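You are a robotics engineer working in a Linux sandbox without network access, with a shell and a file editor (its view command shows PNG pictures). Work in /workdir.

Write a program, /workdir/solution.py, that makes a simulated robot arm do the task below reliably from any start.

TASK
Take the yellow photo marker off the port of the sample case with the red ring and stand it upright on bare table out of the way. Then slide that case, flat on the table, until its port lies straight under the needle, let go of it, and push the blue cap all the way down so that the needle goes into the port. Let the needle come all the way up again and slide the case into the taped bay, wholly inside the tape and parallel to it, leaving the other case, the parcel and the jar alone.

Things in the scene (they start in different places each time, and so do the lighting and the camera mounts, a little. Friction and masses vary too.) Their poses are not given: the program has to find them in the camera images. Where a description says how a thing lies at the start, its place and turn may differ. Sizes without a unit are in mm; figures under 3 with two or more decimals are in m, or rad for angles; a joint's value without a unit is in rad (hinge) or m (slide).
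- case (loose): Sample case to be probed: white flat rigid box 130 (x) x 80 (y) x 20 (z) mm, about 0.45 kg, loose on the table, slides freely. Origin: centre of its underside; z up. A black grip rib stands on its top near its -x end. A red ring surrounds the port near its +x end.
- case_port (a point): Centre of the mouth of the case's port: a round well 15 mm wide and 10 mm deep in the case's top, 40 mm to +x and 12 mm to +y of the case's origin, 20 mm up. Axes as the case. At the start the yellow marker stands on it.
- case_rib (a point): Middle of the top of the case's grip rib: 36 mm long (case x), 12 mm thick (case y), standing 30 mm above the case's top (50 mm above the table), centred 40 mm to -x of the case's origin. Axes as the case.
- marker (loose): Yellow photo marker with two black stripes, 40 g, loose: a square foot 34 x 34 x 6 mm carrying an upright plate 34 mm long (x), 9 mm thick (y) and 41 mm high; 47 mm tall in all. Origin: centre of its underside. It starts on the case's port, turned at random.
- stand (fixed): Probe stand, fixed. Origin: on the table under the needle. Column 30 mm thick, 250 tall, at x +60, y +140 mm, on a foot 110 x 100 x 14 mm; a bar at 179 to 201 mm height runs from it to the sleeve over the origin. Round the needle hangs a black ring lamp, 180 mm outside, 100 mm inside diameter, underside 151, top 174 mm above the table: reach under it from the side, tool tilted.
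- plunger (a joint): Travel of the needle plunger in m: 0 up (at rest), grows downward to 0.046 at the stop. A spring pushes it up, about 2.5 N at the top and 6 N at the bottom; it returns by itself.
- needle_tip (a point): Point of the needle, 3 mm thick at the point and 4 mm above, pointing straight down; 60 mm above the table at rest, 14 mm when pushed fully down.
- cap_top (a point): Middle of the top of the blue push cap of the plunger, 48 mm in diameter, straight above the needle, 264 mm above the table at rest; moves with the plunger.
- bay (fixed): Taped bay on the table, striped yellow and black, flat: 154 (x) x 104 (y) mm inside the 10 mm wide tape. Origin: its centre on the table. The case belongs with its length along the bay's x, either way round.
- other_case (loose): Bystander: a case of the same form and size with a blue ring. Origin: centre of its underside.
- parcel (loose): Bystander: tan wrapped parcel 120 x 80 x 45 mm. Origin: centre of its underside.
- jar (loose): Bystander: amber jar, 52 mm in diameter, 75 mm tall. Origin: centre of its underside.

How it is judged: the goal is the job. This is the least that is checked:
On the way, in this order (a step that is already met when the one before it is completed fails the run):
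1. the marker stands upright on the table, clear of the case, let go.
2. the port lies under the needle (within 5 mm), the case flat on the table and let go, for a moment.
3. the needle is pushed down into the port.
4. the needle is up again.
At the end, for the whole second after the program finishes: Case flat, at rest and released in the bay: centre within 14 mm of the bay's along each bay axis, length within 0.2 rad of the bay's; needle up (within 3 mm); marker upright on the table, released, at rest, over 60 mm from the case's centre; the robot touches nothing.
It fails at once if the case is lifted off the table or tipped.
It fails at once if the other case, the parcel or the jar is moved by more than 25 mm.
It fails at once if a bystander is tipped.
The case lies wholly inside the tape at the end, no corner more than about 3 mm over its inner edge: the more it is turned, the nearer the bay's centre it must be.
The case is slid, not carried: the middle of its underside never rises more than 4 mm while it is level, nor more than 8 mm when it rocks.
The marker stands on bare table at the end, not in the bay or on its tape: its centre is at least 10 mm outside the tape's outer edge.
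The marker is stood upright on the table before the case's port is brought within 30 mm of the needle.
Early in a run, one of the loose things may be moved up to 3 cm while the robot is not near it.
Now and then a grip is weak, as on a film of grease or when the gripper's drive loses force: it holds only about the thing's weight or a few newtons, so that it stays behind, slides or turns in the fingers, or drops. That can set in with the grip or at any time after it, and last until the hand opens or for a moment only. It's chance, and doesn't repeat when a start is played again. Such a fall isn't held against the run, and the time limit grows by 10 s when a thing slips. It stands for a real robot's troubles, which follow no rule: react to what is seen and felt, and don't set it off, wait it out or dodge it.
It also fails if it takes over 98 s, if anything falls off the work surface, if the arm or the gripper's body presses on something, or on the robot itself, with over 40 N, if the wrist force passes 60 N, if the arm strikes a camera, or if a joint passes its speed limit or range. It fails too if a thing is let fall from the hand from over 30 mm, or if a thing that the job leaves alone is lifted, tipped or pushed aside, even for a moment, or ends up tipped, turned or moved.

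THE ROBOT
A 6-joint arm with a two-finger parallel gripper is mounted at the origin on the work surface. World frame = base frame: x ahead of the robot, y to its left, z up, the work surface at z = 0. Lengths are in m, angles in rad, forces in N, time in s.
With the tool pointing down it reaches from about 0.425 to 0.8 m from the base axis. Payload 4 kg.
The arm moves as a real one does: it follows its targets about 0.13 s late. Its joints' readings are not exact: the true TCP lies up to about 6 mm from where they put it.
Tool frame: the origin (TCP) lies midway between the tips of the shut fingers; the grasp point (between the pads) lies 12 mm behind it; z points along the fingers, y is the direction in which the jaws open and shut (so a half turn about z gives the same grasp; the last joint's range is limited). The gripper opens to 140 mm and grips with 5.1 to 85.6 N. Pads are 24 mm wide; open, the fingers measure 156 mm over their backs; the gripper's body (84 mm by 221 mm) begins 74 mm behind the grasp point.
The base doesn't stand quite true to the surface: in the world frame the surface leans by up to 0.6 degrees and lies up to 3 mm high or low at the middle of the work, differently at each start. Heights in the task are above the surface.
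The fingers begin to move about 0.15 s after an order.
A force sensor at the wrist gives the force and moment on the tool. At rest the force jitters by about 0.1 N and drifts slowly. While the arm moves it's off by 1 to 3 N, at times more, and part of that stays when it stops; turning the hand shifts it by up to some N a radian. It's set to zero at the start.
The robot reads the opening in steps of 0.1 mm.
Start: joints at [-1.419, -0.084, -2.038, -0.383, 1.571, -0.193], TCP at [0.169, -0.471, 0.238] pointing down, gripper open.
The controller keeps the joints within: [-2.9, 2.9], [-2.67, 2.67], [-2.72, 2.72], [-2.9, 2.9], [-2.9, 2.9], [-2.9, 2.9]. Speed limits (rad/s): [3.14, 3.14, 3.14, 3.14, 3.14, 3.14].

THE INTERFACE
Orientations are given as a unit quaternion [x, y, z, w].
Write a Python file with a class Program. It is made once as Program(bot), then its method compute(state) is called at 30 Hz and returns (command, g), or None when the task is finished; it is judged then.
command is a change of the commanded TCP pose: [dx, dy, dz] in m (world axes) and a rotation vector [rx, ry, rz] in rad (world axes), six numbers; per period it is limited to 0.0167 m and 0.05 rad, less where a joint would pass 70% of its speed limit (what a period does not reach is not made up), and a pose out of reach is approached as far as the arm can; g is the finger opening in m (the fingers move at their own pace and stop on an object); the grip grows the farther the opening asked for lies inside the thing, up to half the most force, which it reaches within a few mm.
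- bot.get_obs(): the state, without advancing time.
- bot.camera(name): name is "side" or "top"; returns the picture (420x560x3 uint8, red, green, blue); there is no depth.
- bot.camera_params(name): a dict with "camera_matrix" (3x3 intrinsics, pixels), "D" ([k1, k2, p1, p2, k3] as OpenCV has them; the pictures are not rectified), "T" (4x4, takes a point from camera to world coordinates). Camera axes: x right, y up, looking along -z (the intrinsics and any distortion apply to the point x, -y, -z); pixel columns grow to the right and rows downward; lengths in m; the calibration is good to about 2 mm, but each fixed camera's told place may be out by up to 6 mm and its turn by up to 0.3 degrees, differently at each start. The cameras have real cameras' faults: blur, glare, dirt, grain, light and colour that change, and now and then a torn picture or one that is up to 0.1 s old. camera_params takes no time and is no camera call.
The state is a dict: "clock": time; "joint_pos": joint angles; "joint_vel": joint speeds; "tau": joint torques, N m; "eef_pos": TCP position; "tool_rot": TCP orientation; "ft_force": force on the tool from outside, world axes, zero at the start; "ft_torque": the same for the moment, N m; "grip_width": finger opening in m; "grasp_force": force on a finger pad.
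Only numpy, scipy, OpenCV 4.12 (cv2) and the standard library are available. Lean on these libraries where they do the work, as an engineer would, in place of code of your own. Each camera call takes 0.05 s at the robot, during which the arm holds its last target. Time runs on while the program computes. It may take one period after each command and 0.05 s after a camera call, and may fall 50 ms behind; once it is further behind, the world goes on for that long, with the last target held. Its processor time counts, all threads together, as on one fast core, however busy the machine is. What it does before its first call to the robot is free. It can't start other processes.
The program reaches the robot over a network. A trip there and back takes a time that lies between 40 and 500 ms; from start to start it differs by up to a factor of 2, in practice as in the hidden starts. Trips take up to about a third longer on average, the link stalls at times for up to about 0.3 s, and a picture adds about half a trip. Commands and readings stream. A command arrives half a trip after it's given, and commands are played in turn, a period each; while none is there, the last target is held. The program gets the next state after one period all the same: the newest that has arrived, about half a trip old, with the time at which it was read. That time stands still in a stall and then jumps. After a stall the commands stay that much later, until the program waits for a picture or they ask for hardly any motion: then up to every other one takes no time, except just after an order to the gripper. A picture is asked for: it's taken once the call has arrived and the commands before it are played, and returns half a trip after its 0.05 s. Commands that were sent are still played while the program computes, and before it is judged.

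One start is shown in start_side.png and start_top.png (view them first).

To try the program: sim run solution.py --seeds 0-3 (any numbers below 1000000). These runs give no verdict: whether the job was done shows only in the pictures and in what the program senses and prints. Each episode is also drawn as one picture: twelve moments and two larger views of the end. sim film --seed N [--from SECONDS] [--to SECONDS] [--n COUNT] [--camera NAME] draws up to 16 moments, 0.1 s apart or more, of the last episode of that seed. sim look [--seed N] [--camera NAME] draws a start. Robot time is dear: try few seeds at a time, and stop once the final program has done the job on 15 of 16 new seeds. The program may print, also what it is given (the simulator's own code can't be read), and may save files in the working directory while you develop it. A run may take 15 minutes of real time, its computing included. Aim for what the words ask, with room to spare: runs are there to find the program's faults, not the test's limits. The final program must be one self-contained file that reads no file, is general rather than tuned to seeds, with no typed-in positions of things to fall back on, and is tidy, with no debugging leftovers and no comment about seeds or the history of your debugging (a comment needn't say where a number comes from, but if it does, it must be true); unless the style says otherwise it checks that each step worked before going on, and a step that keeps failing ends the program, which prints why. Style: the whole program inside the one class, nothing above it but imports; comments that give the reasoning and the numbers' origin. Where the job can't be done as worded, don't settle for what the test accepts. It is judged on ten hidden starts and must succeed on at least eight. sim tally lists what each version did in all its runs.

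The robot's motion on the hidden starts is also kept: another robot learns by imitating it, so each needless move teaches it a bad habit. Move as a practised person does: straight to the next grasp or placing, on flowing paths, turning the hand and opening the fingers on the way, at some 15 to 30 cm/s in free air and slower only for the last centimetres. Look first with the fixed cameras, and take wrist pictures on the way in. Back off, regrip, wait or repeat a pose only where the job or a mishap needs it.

View /workdir/start_side.png

View /workdir/start_top.png

```bash
cd /workdir; ls -la; sim --help; sim run --help; sim look --help; sim film --help; nproc; python3 -c "import cv2,scipy,numpy;print(cv2.__version__,scipy.__version__,numpy.__version__)"; pip list 2>/dev/null
```

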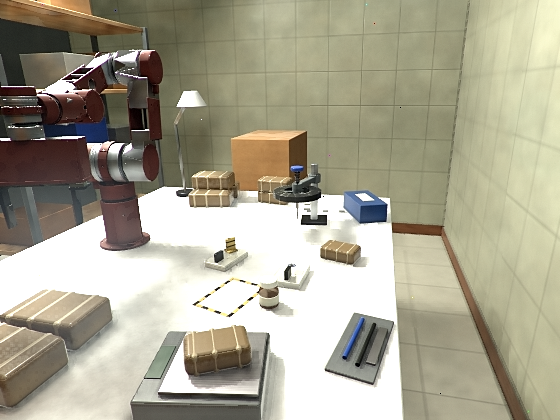

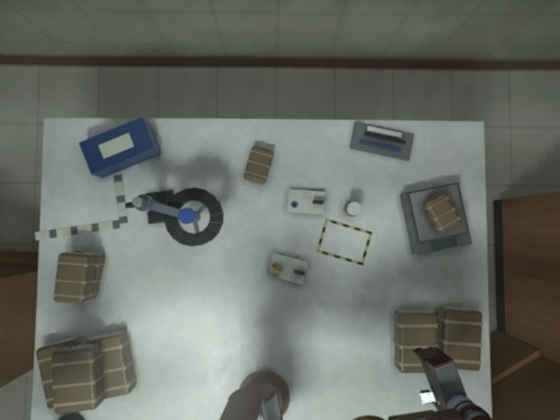

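```text
total 528
drwxr-xr-x  3 agent agent   4096 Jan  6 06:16 .
drwxr-xr-x 23 root  root    4096 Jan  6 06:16 ..
drwxr-xr-x  2 agent agent   4096 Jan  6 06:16 pics
-rw-r--r--  1 agent agent 294884 Jan  1  1970 start_side.png
-rw-r--r--  1 agent agent 231254 Jan  1  1970 start_top.png
usage: sim [-h] {run,look,film,tally} ...

positional arguments:
  {run,look,film,tally}

options:
  -h, --help            show this help message and exit
usage: sim run [-h] [--seeds SEEDS] [--film] program

positional arguments:
  program

options:
  -h, --help     show this help message and exit
  --seeds SEEDS
  --film
usage: sim look [-h] [--seed SEED] [--camera CAMERA]

options:
  -h, --help       show this help message and exit
  --seed SEED
  --camera CAMERA
usage: sim film [-h] [--seed SEED] [--from START] [--to STOP] [--n N]
                [--camera CAMERA]

options:
  -h, --help       show this help message and exit
  --seed SEED
  --from START
  --to STOP
  --n N
  --camera CAMERA
4
4.12.0 1.16.1 2.3.5
```

```bash
cd /workdir; mkdir -p data; cat > grab.py <<'E'
import numpy as np, cv2, pickle, time, os
class Program:
    def __init__(s, bot):
        s.bot=bot
    def compute(s, st):
        b=s.bot
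        d={'st':st}
        for n in ('top','side'):
            d[n+'_p']=b.camera_params(n)
            d[n]=[]
        for i in range(4):
            for n in ('top','side'):
                d[n].append(b.camera(n))
                print(b.get_obs()['clock'])
        k=len(os.listdir('/workdir/data'))
        pickle.dump(d,open('/workdir/data/g_%d.pkl'%(time.time()*1000),'wb'))
        print(st); print(d['top_p'],d['side_p'])
        return None
E
sim run grab.py --seeds 0; ls data pics; sim look --seed 1; ls pics
```

```text
seed 0: ran (2.65 s)
  peaks (forces smoothed over 0.04 s; joint_speed as a share of its limit): {'wrist_N': 0.11, 'joint_speed': 0.0}
  printed:
    0.125
    0.2667
    0.4417
    0.6083
    0.8083
    0.9667
    1.15
    1.3167
    {'clock': 0.0, 'joint_pos': array([-1.41845749, -0.08373996, -2.0472196 , -0.3785621 ,  1.57083175,
           -0.19255118]), 'joint_vel': array([-1.03394077e-03, -7.50601947e-05, -1.55205003e-04,  1.56506300e-04,
           -1.22058118e-03,  5.38549169e-04]), 'tau': array([-7.24407754e-02, -2.60459337e+01,  2.58607783e+01, -6.10886774e+00,
           -8.44157657e-03,  6.42105011e-03]), 'eef_pos': array([ 0.16830877, -0.46583326,  0.23259765]), 'tool_rot': array([ 0.81793222, -0.57527127, -0.0048784 , -0.00510419]), 'ft_force': array([0., 0., 0.]), 'ft_torque': array([-3.76679504e-05, -5.30000096e-04,  3.20602570e-04]), 'grasp_force': 0.0, 'grip_width': 0.140481}
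    {'camera_matrix': array([[370.37,   0.  , 279.5 ],
           [  0.  , 370.37, 209.5 ],
           [  0.  ,   0.  ,   1.  ]]), 'D': array([-0.05,  0.06,  0.  ,  0.  ,  0.  ]), 'T': array([[ 0.01111787,  0.99801327, -0.06201536,  0.56452688],
           [-0.99991644,  0.01068717, -0.00727245, -0.06723168],
           [-0.00659523,  0.06209104,  0.9980487 ,  1.32314721],
           [ 0.        ,  0.        ,  0.        ,  1.        ]])} {'camera_matrix': array([[377.475     ,   0.        , 287.94083333],
           [  0.        , 377.06666667, 210.025     ],
           [  0.        ,   0.        ,   1.        ]]), 'D': array([-5.457e-02,  6.415e-02,  2.800e-04, -1.000e-05, -2.073e-02]), 'T': array([[ 0.97388979, -0.06003883,  0.21893838,  0.88893991],
           [ 0.22671196,  0.30753598, -0.92413382, -1.12273005],
           [-0.01184752,  0.94964044,  0.31311767,  0.53053465],
           [ 0.        ,  0.        ,  0.        ,  1.        ]])}
1 run
data:
g_1799216240333.pkl

pics:
picture: /workdir/pics/look_1.png
look_1.png
```

```bash
cd /workdir; sed -i 's/print(st); print.*$/print(d["top_p"]["T"][:3,3],d["side_p"]["T"][:3,3],st["clock"],b.get_obs()["clock"])/; s/                print(b.get_obs.*$//; s/range(4)/range(3)/' grab.py; sim run grab.py --seeds 1-11; ls data; cat > show.py <<'E'
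import pickle,glob,cv2,numpy as np
F=sorted(glob.glob('data/g_*.pkl'))
for i,f in enumerate(F):
    d=pickle.load(open(f,'rb')); print(i,f,d['top_p']['T'][:3,3])
for n in('top','side'):
    ims=[pickle.load(open(f,'rb'))[n][0][:,:,::-1] for f in F[:12]]
    cv2.imwrite('pics/all_%s.png'%n,np.vstack([np.hstack(ims[i:i+3]) for i in range(0,12,3)]))
E
python3 show.py
```

```text
seed 1: ran (2.26 s)
  peaks (forces smoothed over 0.04 s; joint_speed as a share of its limit): {'wrist_N': 0.07, 'joint_speed': 0.0}
  printed:
    [ 0.57444015 -0.03847799  1.30281917] [ 0.90970332 -1.12203602  0.52787241] 0.0 0.925
seed 2: ran (2.59 s)
  peaks (forces smoothed over 0.04 s; joint_speed as a share of its limit): {'wrist_N': 0.11, 'joint_speed': 0.0}
  printed:
    [ 0.55917507 -0.07689277  1.30278771] [ 0.88938392 -1.11511981  0.53028506] 0.0 1.2333
seed 3: ran (2.33 s)
  peaks (forces smoothed over 0.04 s; joint_speed as a share of its limit): {'wrist_N': 0.08, 'joint_speed': 0.0}
  printed:
    [ 0.57712776 -0.07520848  1.33362738] [ 0.90105431 -1.11076347  0.52390312] 0.0 0.9917
seed 4: ran (2.28 s)
  peaks (forces smoothed over 0.04 s; joint_speed as a share of its limit): {'wrist_N': 0.11, 'joint_speed': 0.0}
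  printed:
    [ 0.58814797 -0.06602384  1.32950291] [ 0.88497785 -1.10990793  0.53117528] 0.0 0.9417
seed 5: ran (2.78 s)
  peaks (forces smoothed over 0.04 s; joint_speed as a share of its limit): {'wrist_N': 0.08, 'joint_speed': 0.0}
  printed:
    [ 0.56774396 -0.07159601  1.33290487] [ 0.89537346 -1.12743343  0.53782173] 0.0 1.4083
seed 6: ran (2.19 s)
  peaks (forces smoothed over 0.04 s; joint_speed as a share of its limit): {'wrist_N': 0.1, 'joint_speed': 0.0}
  printed:
    [ 0.568581   -0.05750491  1.30350835] [ 0.89408319 -1.09694429  0.51916901] 0.0 0.8583
seed 7: ran (2.3 s)
  peaks (forces smoothed over 0.04 s; joint_speed as a share of its limit): {'wrist_N': 0.1, 'joint_speed': 0.0}
  printed:
    [ 0.54237401 -0.07063609  1.31176422] [ 0.87902554 -1.12995116  0.52151621] 0.0 0.9667
seed 8: ran (2.31 s)
  peaks (forces smoothed over 0.04 s; joint_speed as a share of its limit): {'wrist_N': 0.1, 'joint_speed': 0.0}
  printed:
    [ 0.56828134 -0.04456912  1.33675029] [ 0.91550406 -1.10159387  0.52834989] 0.0 0.9667
seed 9: ran (2.33 s)
  peaks (forces smoothed over 0.04 s; joint_speed as a share of its limit): {'wrist_N': 0.07, 'joint_speed': 0.0}
  printed:
    [ 0.58726056 -0.06027744  1.31895378] [ 0.88466227 -1.09692055  0.53345148] 0.0 0.9833
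seed 10: ran (2.2 s)
  peaks (forces smoothed over 0.04 s; joint_speed as a share of its limit): {'wrist_N': 0.1, 'joint_speed': 0.0}
  printed:
    [ 0.56900417 -0.07191661  1.32517817] [ 0.90312066 -1.09848597  0.52255051] 0.0 0.8667
seed 11: ran (2.3 s)
  peaks (forces smoothed over 0.04 s; joint_speed as a share of its limit): {'wrist_N': 0.1, 'joint_speed': 0.0}
  printed:
    [ 0.56981927 -0.05421881  1.33369874] [ 0.9035077  -1.13190024  0.54014101] 0.0 0.9667
11 run
g_1799216240333.pkl
g_1799216274004.pkl
g_1799216274810.pkl
g_1799216275664.pkl
g_1799216276229.pkl
g_1799216293915.pkl
g_1799216296756.pkl
g_1799216297116.pkl
g_1799216298235.pkl
g_1799216312593.pkl
g_1799216314299.pkl
g_1799216315990.pkl
0 data/g_1799216240333.pkl [ 0.56452688 -0.06723168  1.32314721]
1 data/g_1799216274004.pkl [ 0.57444015 -0.03847799  1.30281917]
2 data/g_1799216274810.pkl [ 0.55917507 -0.07689277  1.30278771]
3 data/g_1799216275664.pkl [ 0.57712776 -0.07520848  1.33362738]
4 data/g_1799216276229.pkl [ 0.58814797 -0.06602384  1.32950291]
5 data/g_1799216293915.pkl [ 0.568581   -0.05750491  1.30350835]
6 data/g_1799216296756.pkl [ 0.54237401 -0.07063609  1.31176422]
7 data/g_1799216297116.pkl [ 0.56774396 -0.07159601  1.33290487]
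8 data/g_1799216298235.pkl [ 0.56828134 -0.04456912  1.33675029]
9 data/g_1799216312593.pkl [ 0.58726056 -0.06027744  1.31895378]
10 data/g_1799216314299.pkl [ 0.56900417 -0.07191661  1.32517817]
11 data/g_1799216315990.pkl [ 0.56981927 -0.05421881  1.33369874]
```

View /workdir/pics/all_top.png

View /workdir/pics/all_side.png

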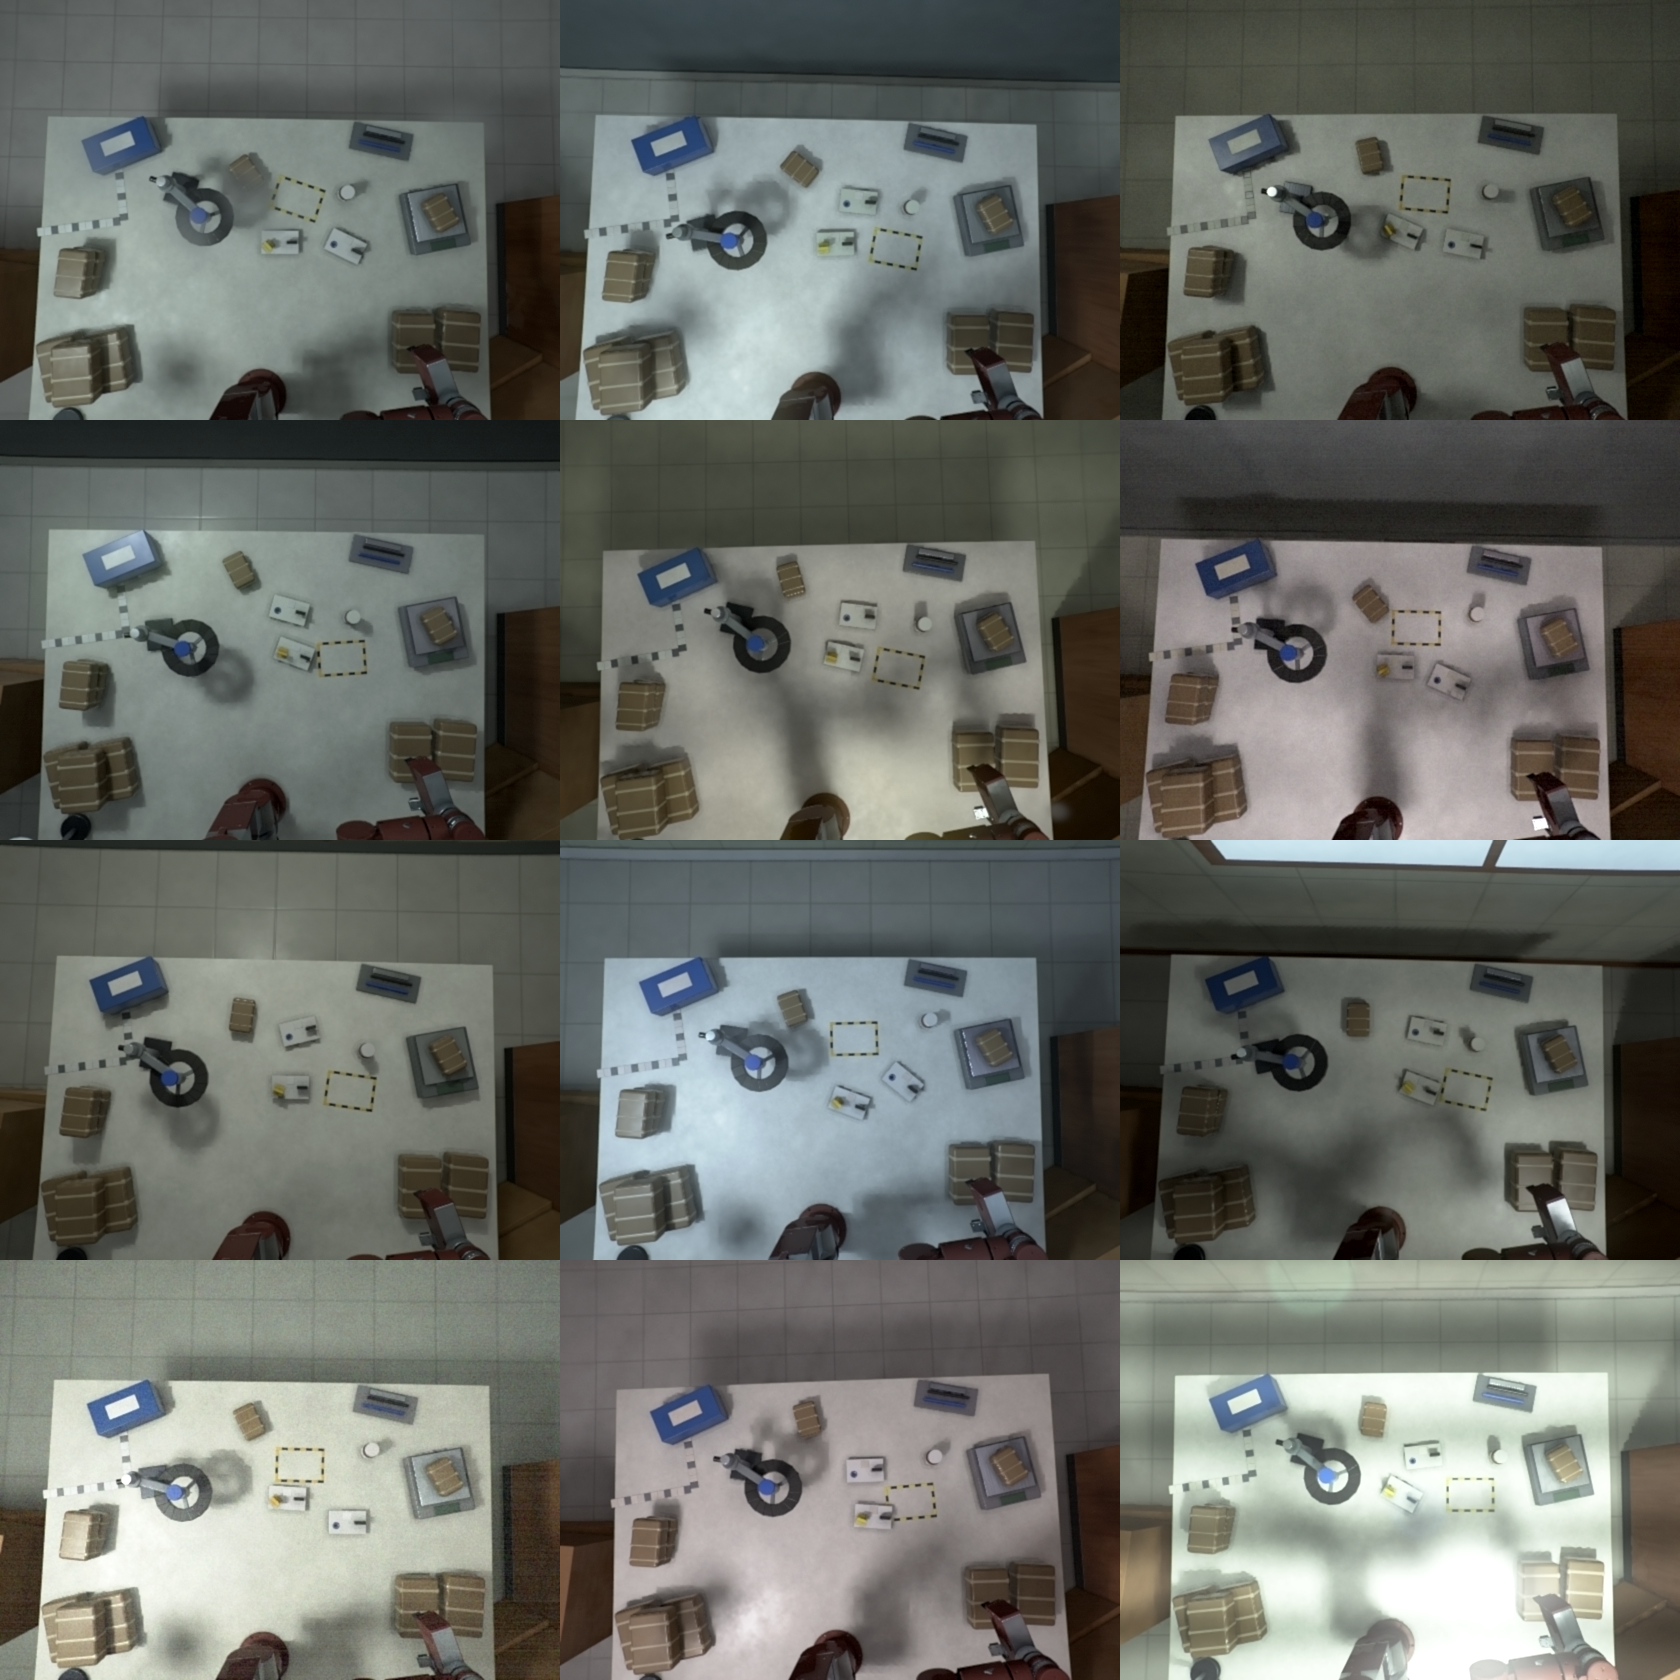

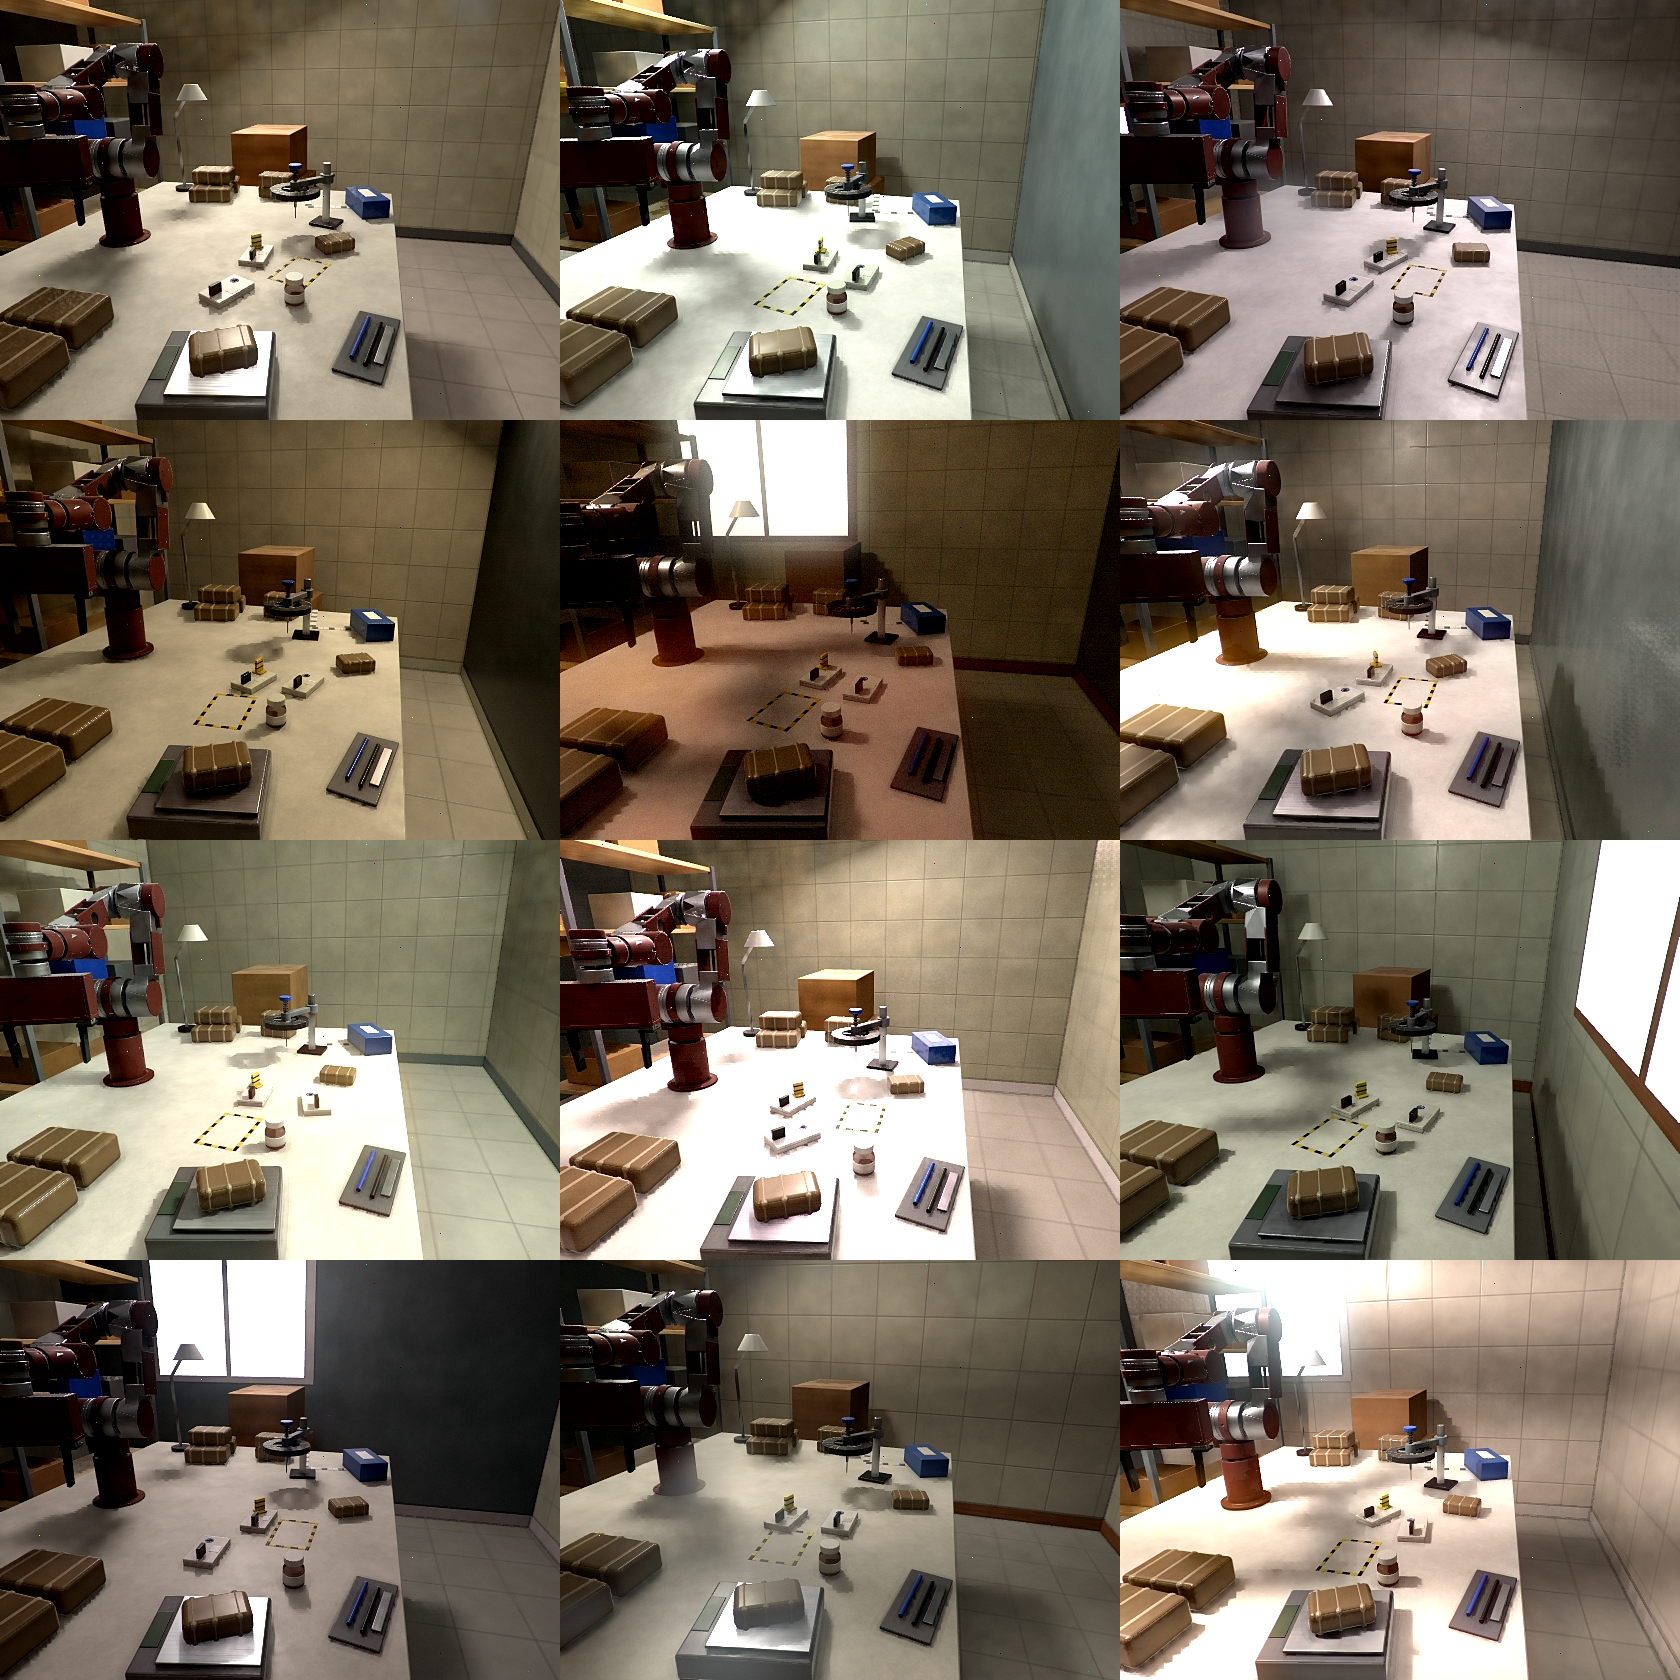

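```bash
cd /workdir; cat > show2.py <<'E'
import pickle,glob,cv2,numpy as np
F=sorted(glob.glob('data/g_*.pkl'))
D=[pickle.load(open(f,'rb')) for f in F]
o=[]
for i in (0,4,9,11):
    a=D[i]['top'][0][140:290,130:390,::-1]; b=D[i]['side'][0][150:320,170:380,::-1]
    a=cv2.resize(a,None,fx=4,fy=4,interpolation=cv2.INTER_CUBIC); b=cv2.resize(b,(740,600),interpolation=cv2.INTER_CUBIC)
    o.append(np.hstack([a,b]))
cv2.imwrite('pics/z1.png',np.vstack(o[:2]));cv2.imwrite('pics/z2.png',np.vstack(o[2:]))
E
python3 show2.py
```

View /workdir/pics/z1.png

View /workdir/pics/z2.png

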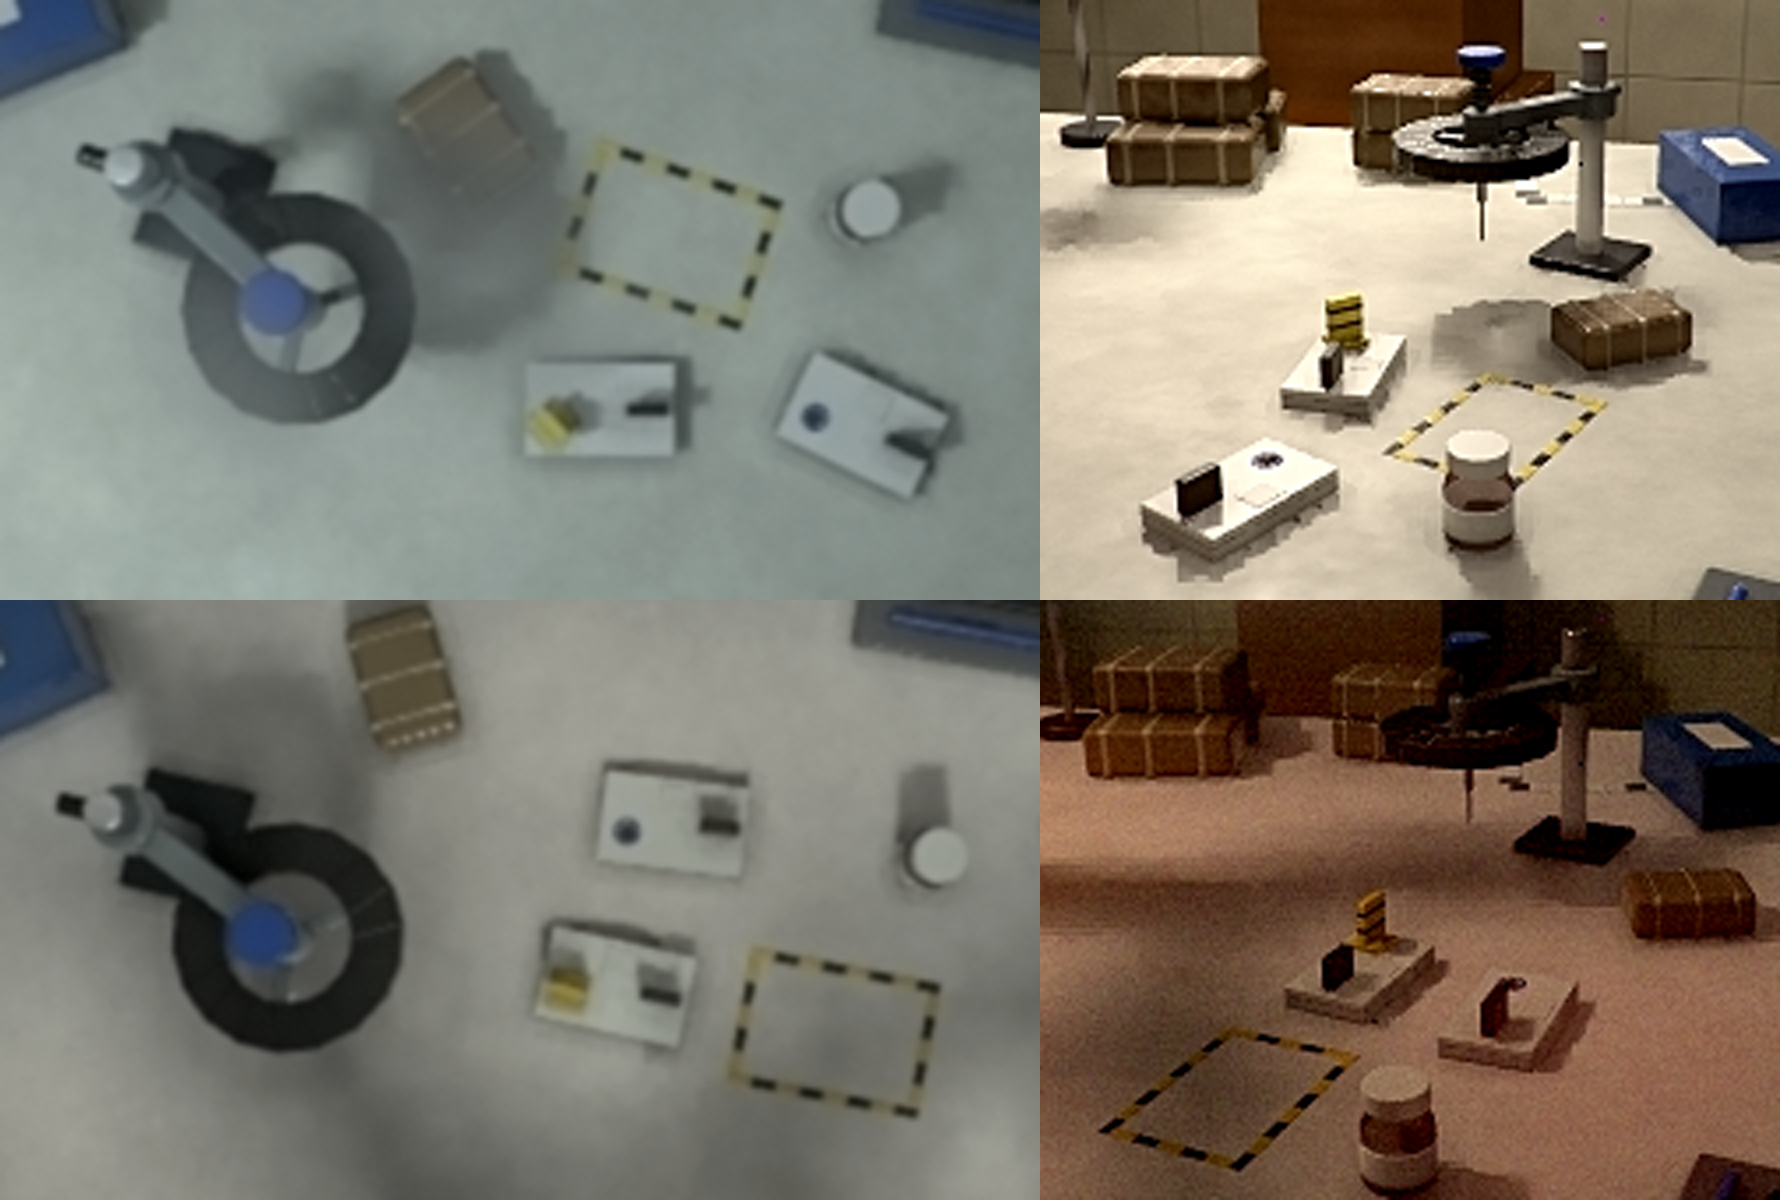

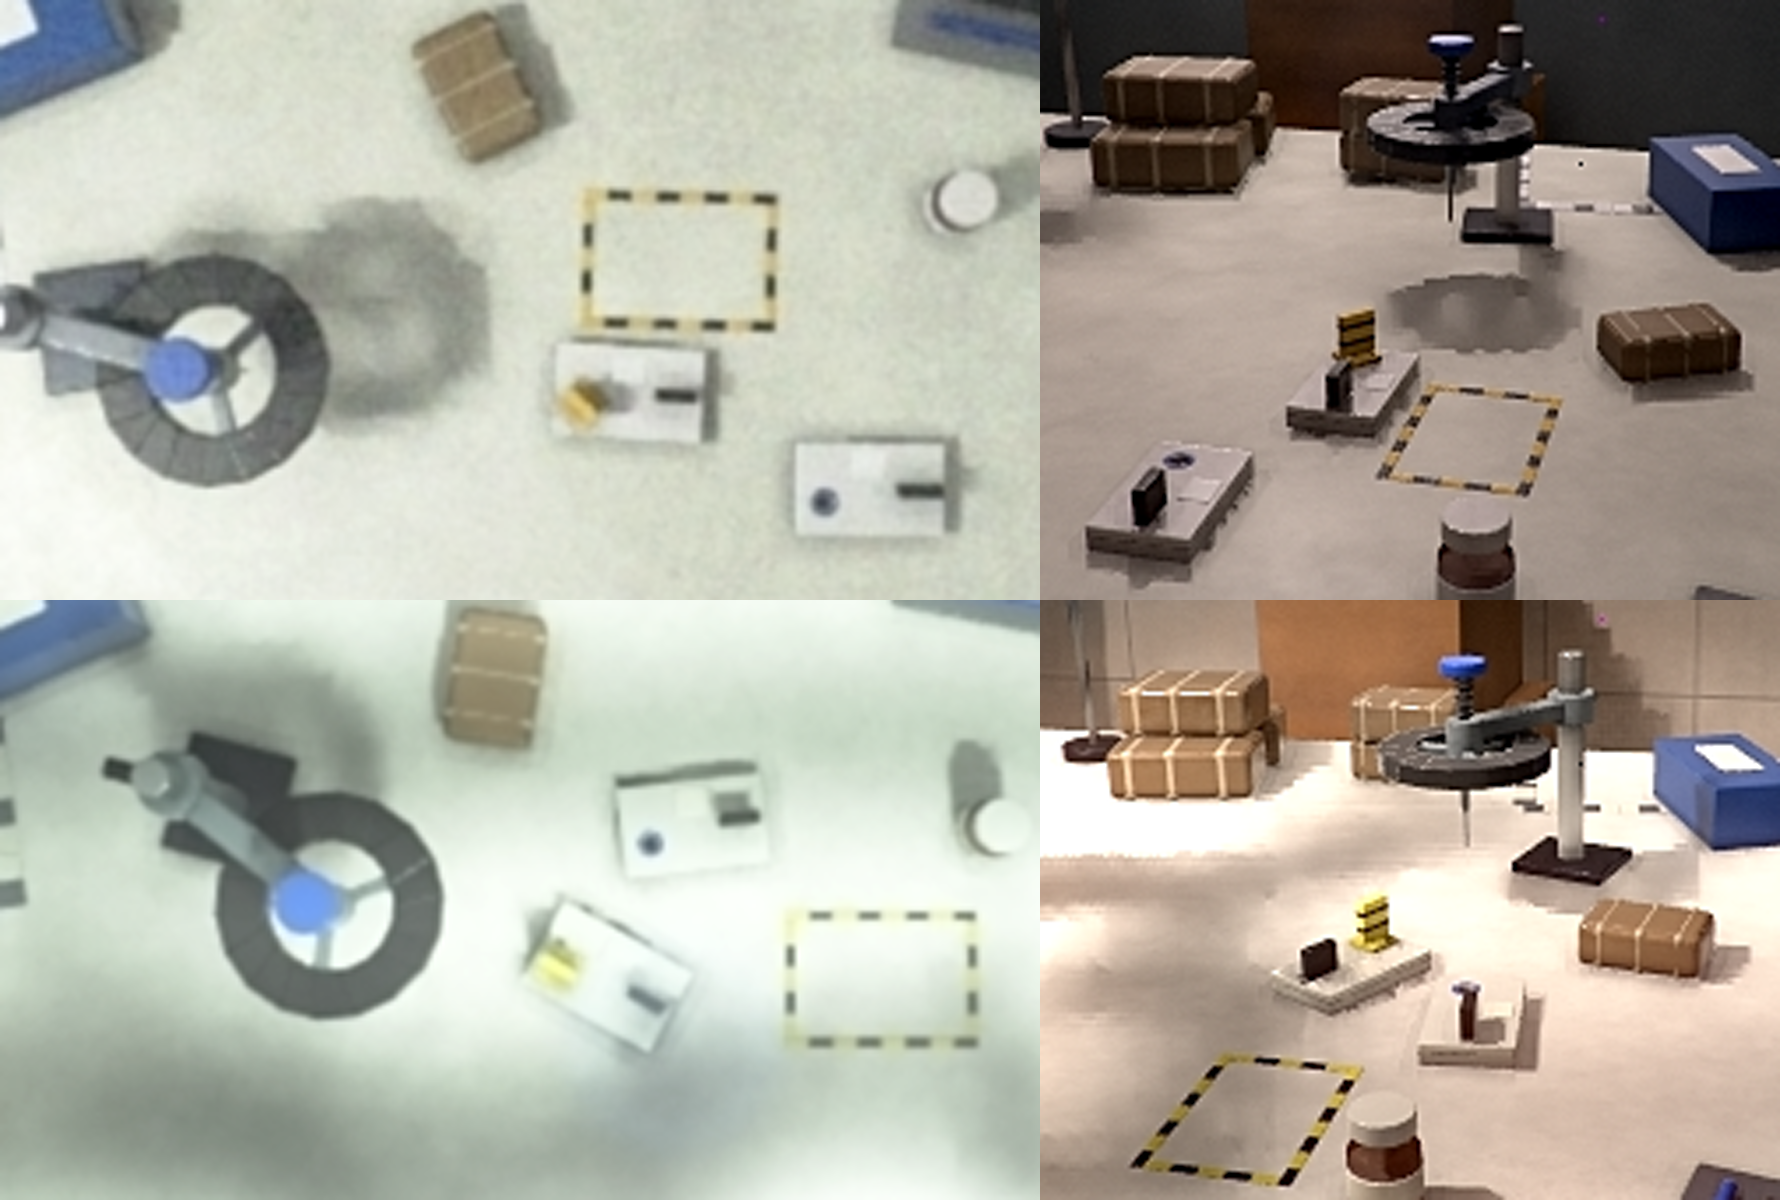

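```bash
cd /workdir; cat > lib.py <<'E'
import pickle,glob,cv2,numpy as np
F=sorted(glob.glob('/workdir/data/g_*.pkl'))
D=[pickle.load(open(f,'rb')) for f in F]
def proj(p,P):
    T=p['T'];K=p['camera_matrix'];k1,k2,p1,p2,k3=p['D']
    c=(P-T[:3,3])@T[:3,:3]
    x=-c[...,0]/c[...,2];y=c[...,1]/c[...,2];r=x*x+y*y
    f=1+r*(k1+r*(k2+r*k3))
    return np.stack([K[0,0]*(x*f+2*p1*x*y+p2*(r+2*x*x))+K[0,2],K[1,1]*(y*f+p1*(r+2*y*y)+2*p2*x*y)+K[1,2]],-1)
def ortho(im,p,z,res=.002,xr=(.9,.3),yr=(.42,-.42)):
    X,Y=np.meshgrid(np.arange(xr[0],xr[1],-res),np.arange(yr[0],yr[1],-res),indexing='ij')
    uv=proj(p,np.stack([X,Y,X*0+z],-1)).astype(np.float32)
    return cv2.remap(im,uv,None,cv2.INTER_CUBIC)
E
cat > s3.py <<'E'
from lib import *
o=[]
for d in D:
    im=np.mean(d['top'],0).astype(np.float32)
    bg=cv2.medianBlur(im.astype(np.uint8),61).astype(np.float32)
    n=np.clip(im/(bg+1)*170,0,255).astype(np.uint8)
    a=ortho(n,d['top_p'],0.02,.0015)
    for x in np.arange(.3,.9,.1): cv2.line(a,(0,int((.9-x)/.0015)),(8,int((.9-x)/.0015)),(255,0,0))
    for y in np.arange(-.4,.41,.1): cv2.line(a,(int((.42-y)/.0015),0),(int((.42-y)/.0015),8),(255,0,0))
    o.append(a[:,:,::-1])
    print(d['st']['eef_pos'].round(4),d['st']['joint_pos'].round(4))
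cv2.imwrite('pics/o.png',np.vstack([np.hstack(o[i:i+3]) for i in range(0,12,3)]))
E
python3 s3.py
```

View /workdir/pics/o.png

```text
[ 0.1683 -0.4658  0.2326] [-1.4185 -0.0837 -2.0472 -0.3786  1.5708 -0.1926]
[ 0.1688 -0.4693  0.2374] [-1.4185 -0.0838 -2.038  -0.3785  1.5708 -0.1925]
[ 0.1683 -0.4658  0.2326] [-1.4184 -0.0837 -2.0472 -0.3786  1.5708 -0.1925]
[ 0.1684 -0.4658  0.2326] [-1.4184 -0.0838 -2.0473 -0.3786  1.5709 -0.1925]
[ 0.1683 -0.4659  0.2326] [-1.4185 -0.0837 -2.0472 -0.3786  1.5708 -0.1925]
[ 0.1683 -0.4658  0.2326] [-1.4185 -0.0837 -2.0472 -0.3786  1.5708 -0.1925]
[ 0.1683 -0.4658  0.2326] [-1.4184 -0.0837 -2.0473 -0.3787  1.5709 -0.1925]
[ 0.1689 -0.4693  0.2374] [-1.4184 -0.0838 -2.038  -0.3785  1.5708 -0.1925]
[ 0.1683 -0.4658  0.2326] [-1.4185 -0.0837 -2.0473 -0.3786  1.5708 -0.1925]
[ 0.1688 -0.4693  0.2374] [-1.4185 -0.0838 -2.0379 -0.3785  1.5708 -0.1925]
[ 0.1683 -0.4658  0.2326] [-1.4185 -0.0837 -2.0472 -0.3786  1.5708 -0.1925]
[ 0.1683 -0.4658  0.2326] [-1.4184 -0.0837 -2.0473 -0.3786  1.5709 -0.1925]
```

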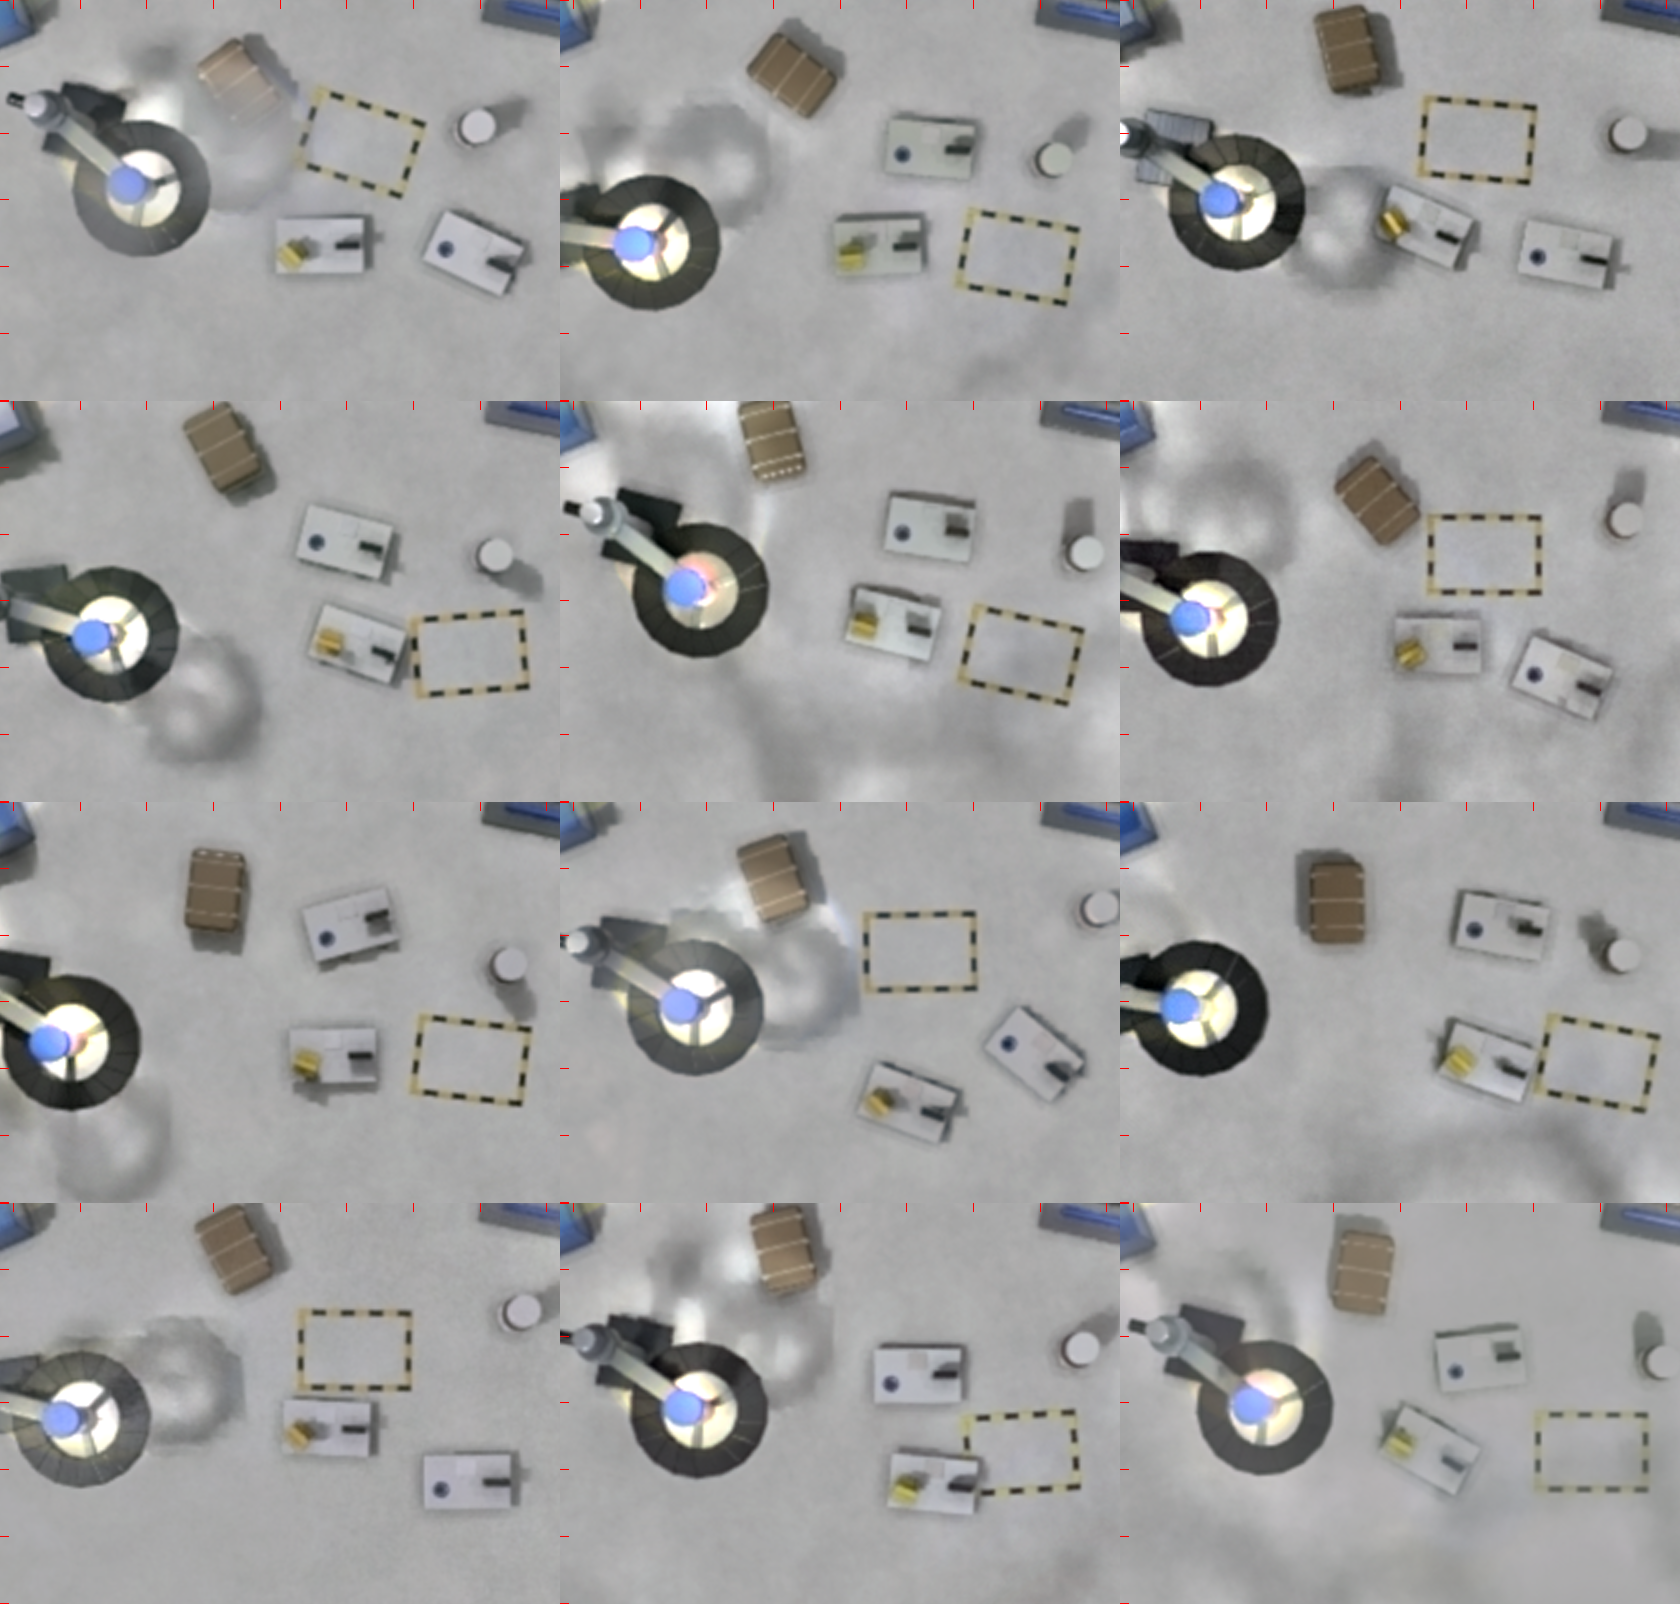

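```bash
cd /workdir; cat > explore.py <<'E'
import numpy as np, cv2, pickle
from scipy.spatial.transform import Rotation as Rot
class Program:
    def __init__(s, bot):
        s.bot=bot; s.gen=s.run(); s.log=[]; s.pics={}; s.g=.14; s.tag=''
    def compute(s, st):
        s.st=st
        c=next(s.gen,None)
        s.log.append(dict(st,p=s.p.copy(),R=s.R.as_quat(),g=s.g,tag=s.tag))
        if c is None: pickle.dump((s.log,s.pics,{n:s.bot.camera_params(n) for n in('top','side')}),open('/workdir/data/ex.pkl','wb'))
        return c
    def step(s,p,R):
        c=np.r_[p-s.p,(R*s.R.inv()).as_rotvec()]; s.p=np.array(p); s.R=R
        return c,s.g
    def hand(s,yaw,tilt=0):
        return Rot.from_euler('z',yaw+np.pi)*Rot.from_euler('y',tilt)*Rot.from_euler('x',np.pi)
    def go(s,p,R,T,stop=None):
        p0,R0=s.p.copy(),s.R; v=(R*R0.inv()).as_rotvec(); n=int(T*30)
        for i in range(1,n+1):
            u=i/n;u=u*u*(3-2*u)
            yield s.step(p0+(np.array(p)-p0)*u,Rot.from_rotvec(v*u)*R0)
    def wait(s,T):
        for i in range(int(T*30)): yield s.step(s.p,s.R)
    def snap(s,k):
        s.pics[k]={n:s.bot.camera(n) for n in('top','side')}; s.pics[k]['st']=s.bot.get_obs()
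    def touch(s,v,F,maxd):
        f0=s.st['ft_force'][2]
        for i in range(int(maxd/v*30)):
            if s.st['ft_force'][2]-f0>F: break
            yield s.step(s.p-[0,0,v/30],s.R)
    def run(s):
        s.p=s.st['eef_pos'].copy(); s.R=Rot.from_quat(s.st['tool_rot'])
        s.snap('start')
        m=np.array([.519,-.016,0]); Z=np.array([0,0,1.]); R=s.hand(np.radians(45))
        s.g=.06; s.tag='fly'
        yield from s.go([.42,-.3,.2],s.hand(np.radians(80)),1.6)
        yield from s.go(m+.11*Z,R,1.8); yield from s.wait(.5); s.snap('hover')
        yield from s.go(m+.042*Z,R,.8); yield from s.wait(.2); s.g=0; s.tag='close'
        yield from s.wait(1.2); s.snap('mgrip'); s.tag='carry'
        yield from s.go(m+.056*Z,R,.4)
        yield from s.go([.42,.1,.056],R,1.2); yield from s.go([.42,.1,.032],R,.5); yield from s.wait(.3); s.tag='mtouch'
        yield from s.touch(.015,3,.02); yield from s.wait(.6); s.g=.05
        yield from s.wait(.6); s.snap('mrel'); s.tag='torib'
        yield from s.go([.42,.1,.1],R,.7)
        R=s.hand(np.pi/2,np.radians(40)); print(R.apply([0,0,1]))
        rib=np.array([.5325,-.098,0])
        yield from s.go(rib+.1*Z,R,1.8);yield from s.wait(.3); s.snap('ribhover')
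        yield from s.go(rib+.036*Z,R,.9); yield from s.wait(.3); s.g=0; s.tag='close2'
        yield from s.wait(1.2); s.snap('rgrip'); s.tag='press'
        yield from s.touch(.004,5,.006); yield from s.wait(.6); s.tag='slide'
        z=s.p[2]; N=np.array([.6117,.176,0])+[.012,-.078,0]
        yield from s.go(N+z*Z,R,2.2); yield from s.wait(.6); s.snap('under'); s.g=.045; s.tag='open'
        yield from s.wait(.7); s.snap('underopen'); s.tag='out'
        yield from s.go(N+[0,-.06,.1],R,.9); s.g=0
        yield from s.go(N+[0,-.06,.29],R,1.1)
        yield from s.go([.6117,.186,.29],R,.9); yield from s.wait(.3); s.snap('cap'); s.tag='push'
        yield from s.touch(.025,12,.08); yield from s.wait(.6); s.snap('down'); s.tag='up'
        yield from s.go([.6117,.186,.29],R,.9); yield from s.wait(.3); s.snap('up')
E
sim run explore.py --seeds 0; ls pics
```

```text
seed 0: stopped at 30.02 s: the force at the wrist passed 60 N (30.02 s)
  peaks (forces smoothed over 0.04 s; joint_speed as a share of its limit): {'wrist_N': 60.02, 'joint_speed': 0.41}
  printed:
    [ 5.55111512e-17  6.42787610e-01 -7.66044443e-01]
seed 0 drawn, picture: /workdir/pics/film_13_0.png
1 run
all_side.png
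all_top.png
film_13_0.png
look_1.png
o.png
z1.png
z2.png
```

View /workdir/pics/film_13_0.png

```bash
cd /workdir; ls data | tail -3; sim film --seed 0 --from 27 --to 30 --n 8
```

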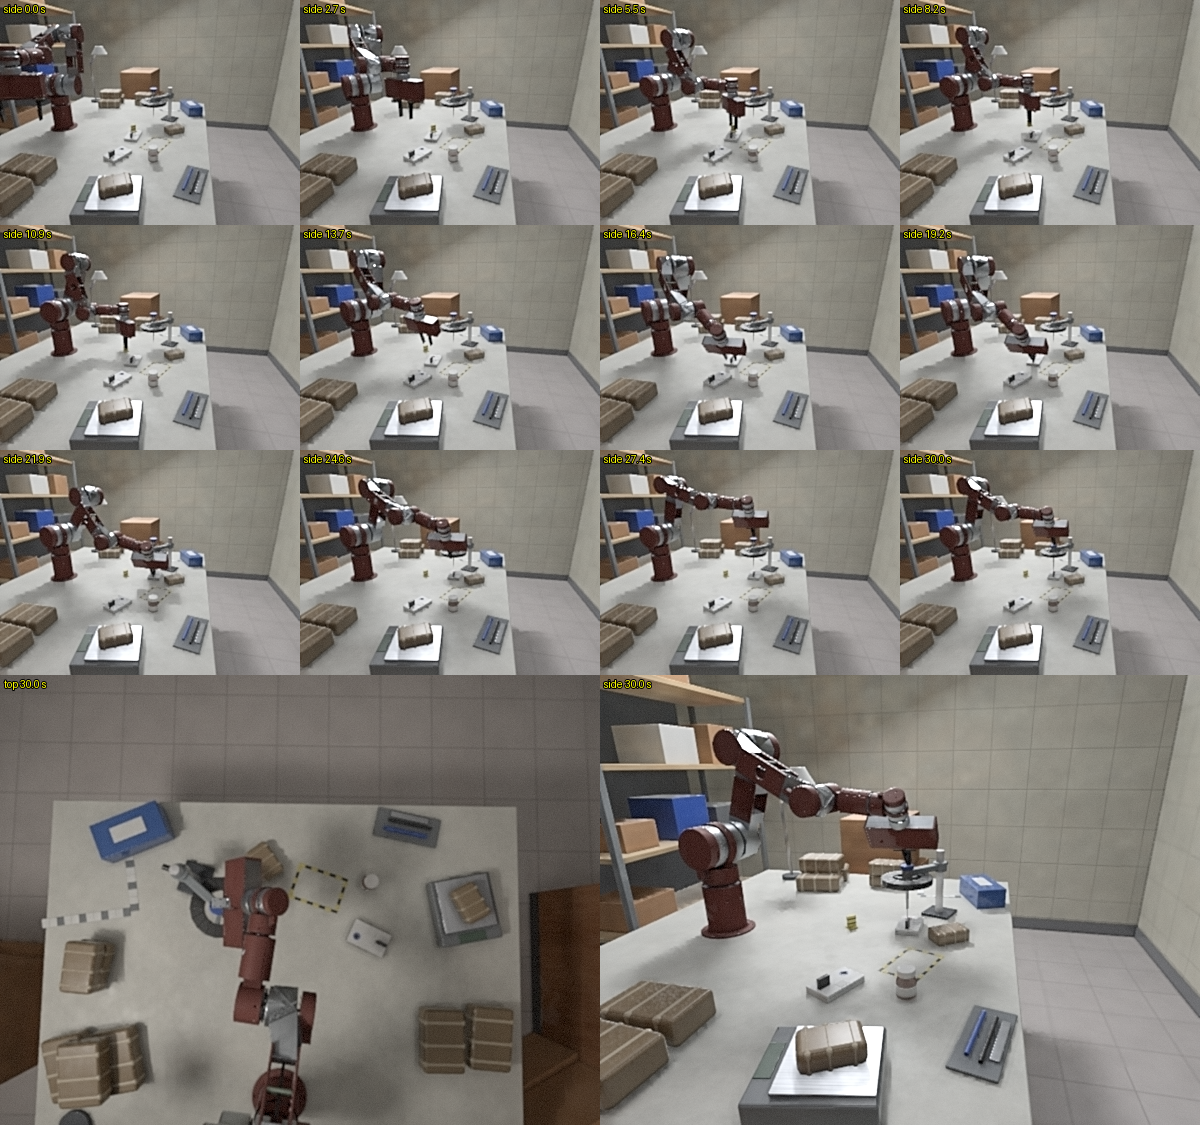

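```text
g_1799216312593.pkl
g_1799216314299.pkl
g_1799216315990.pkl
picture: /workdir/pics/part_0_0.png
```

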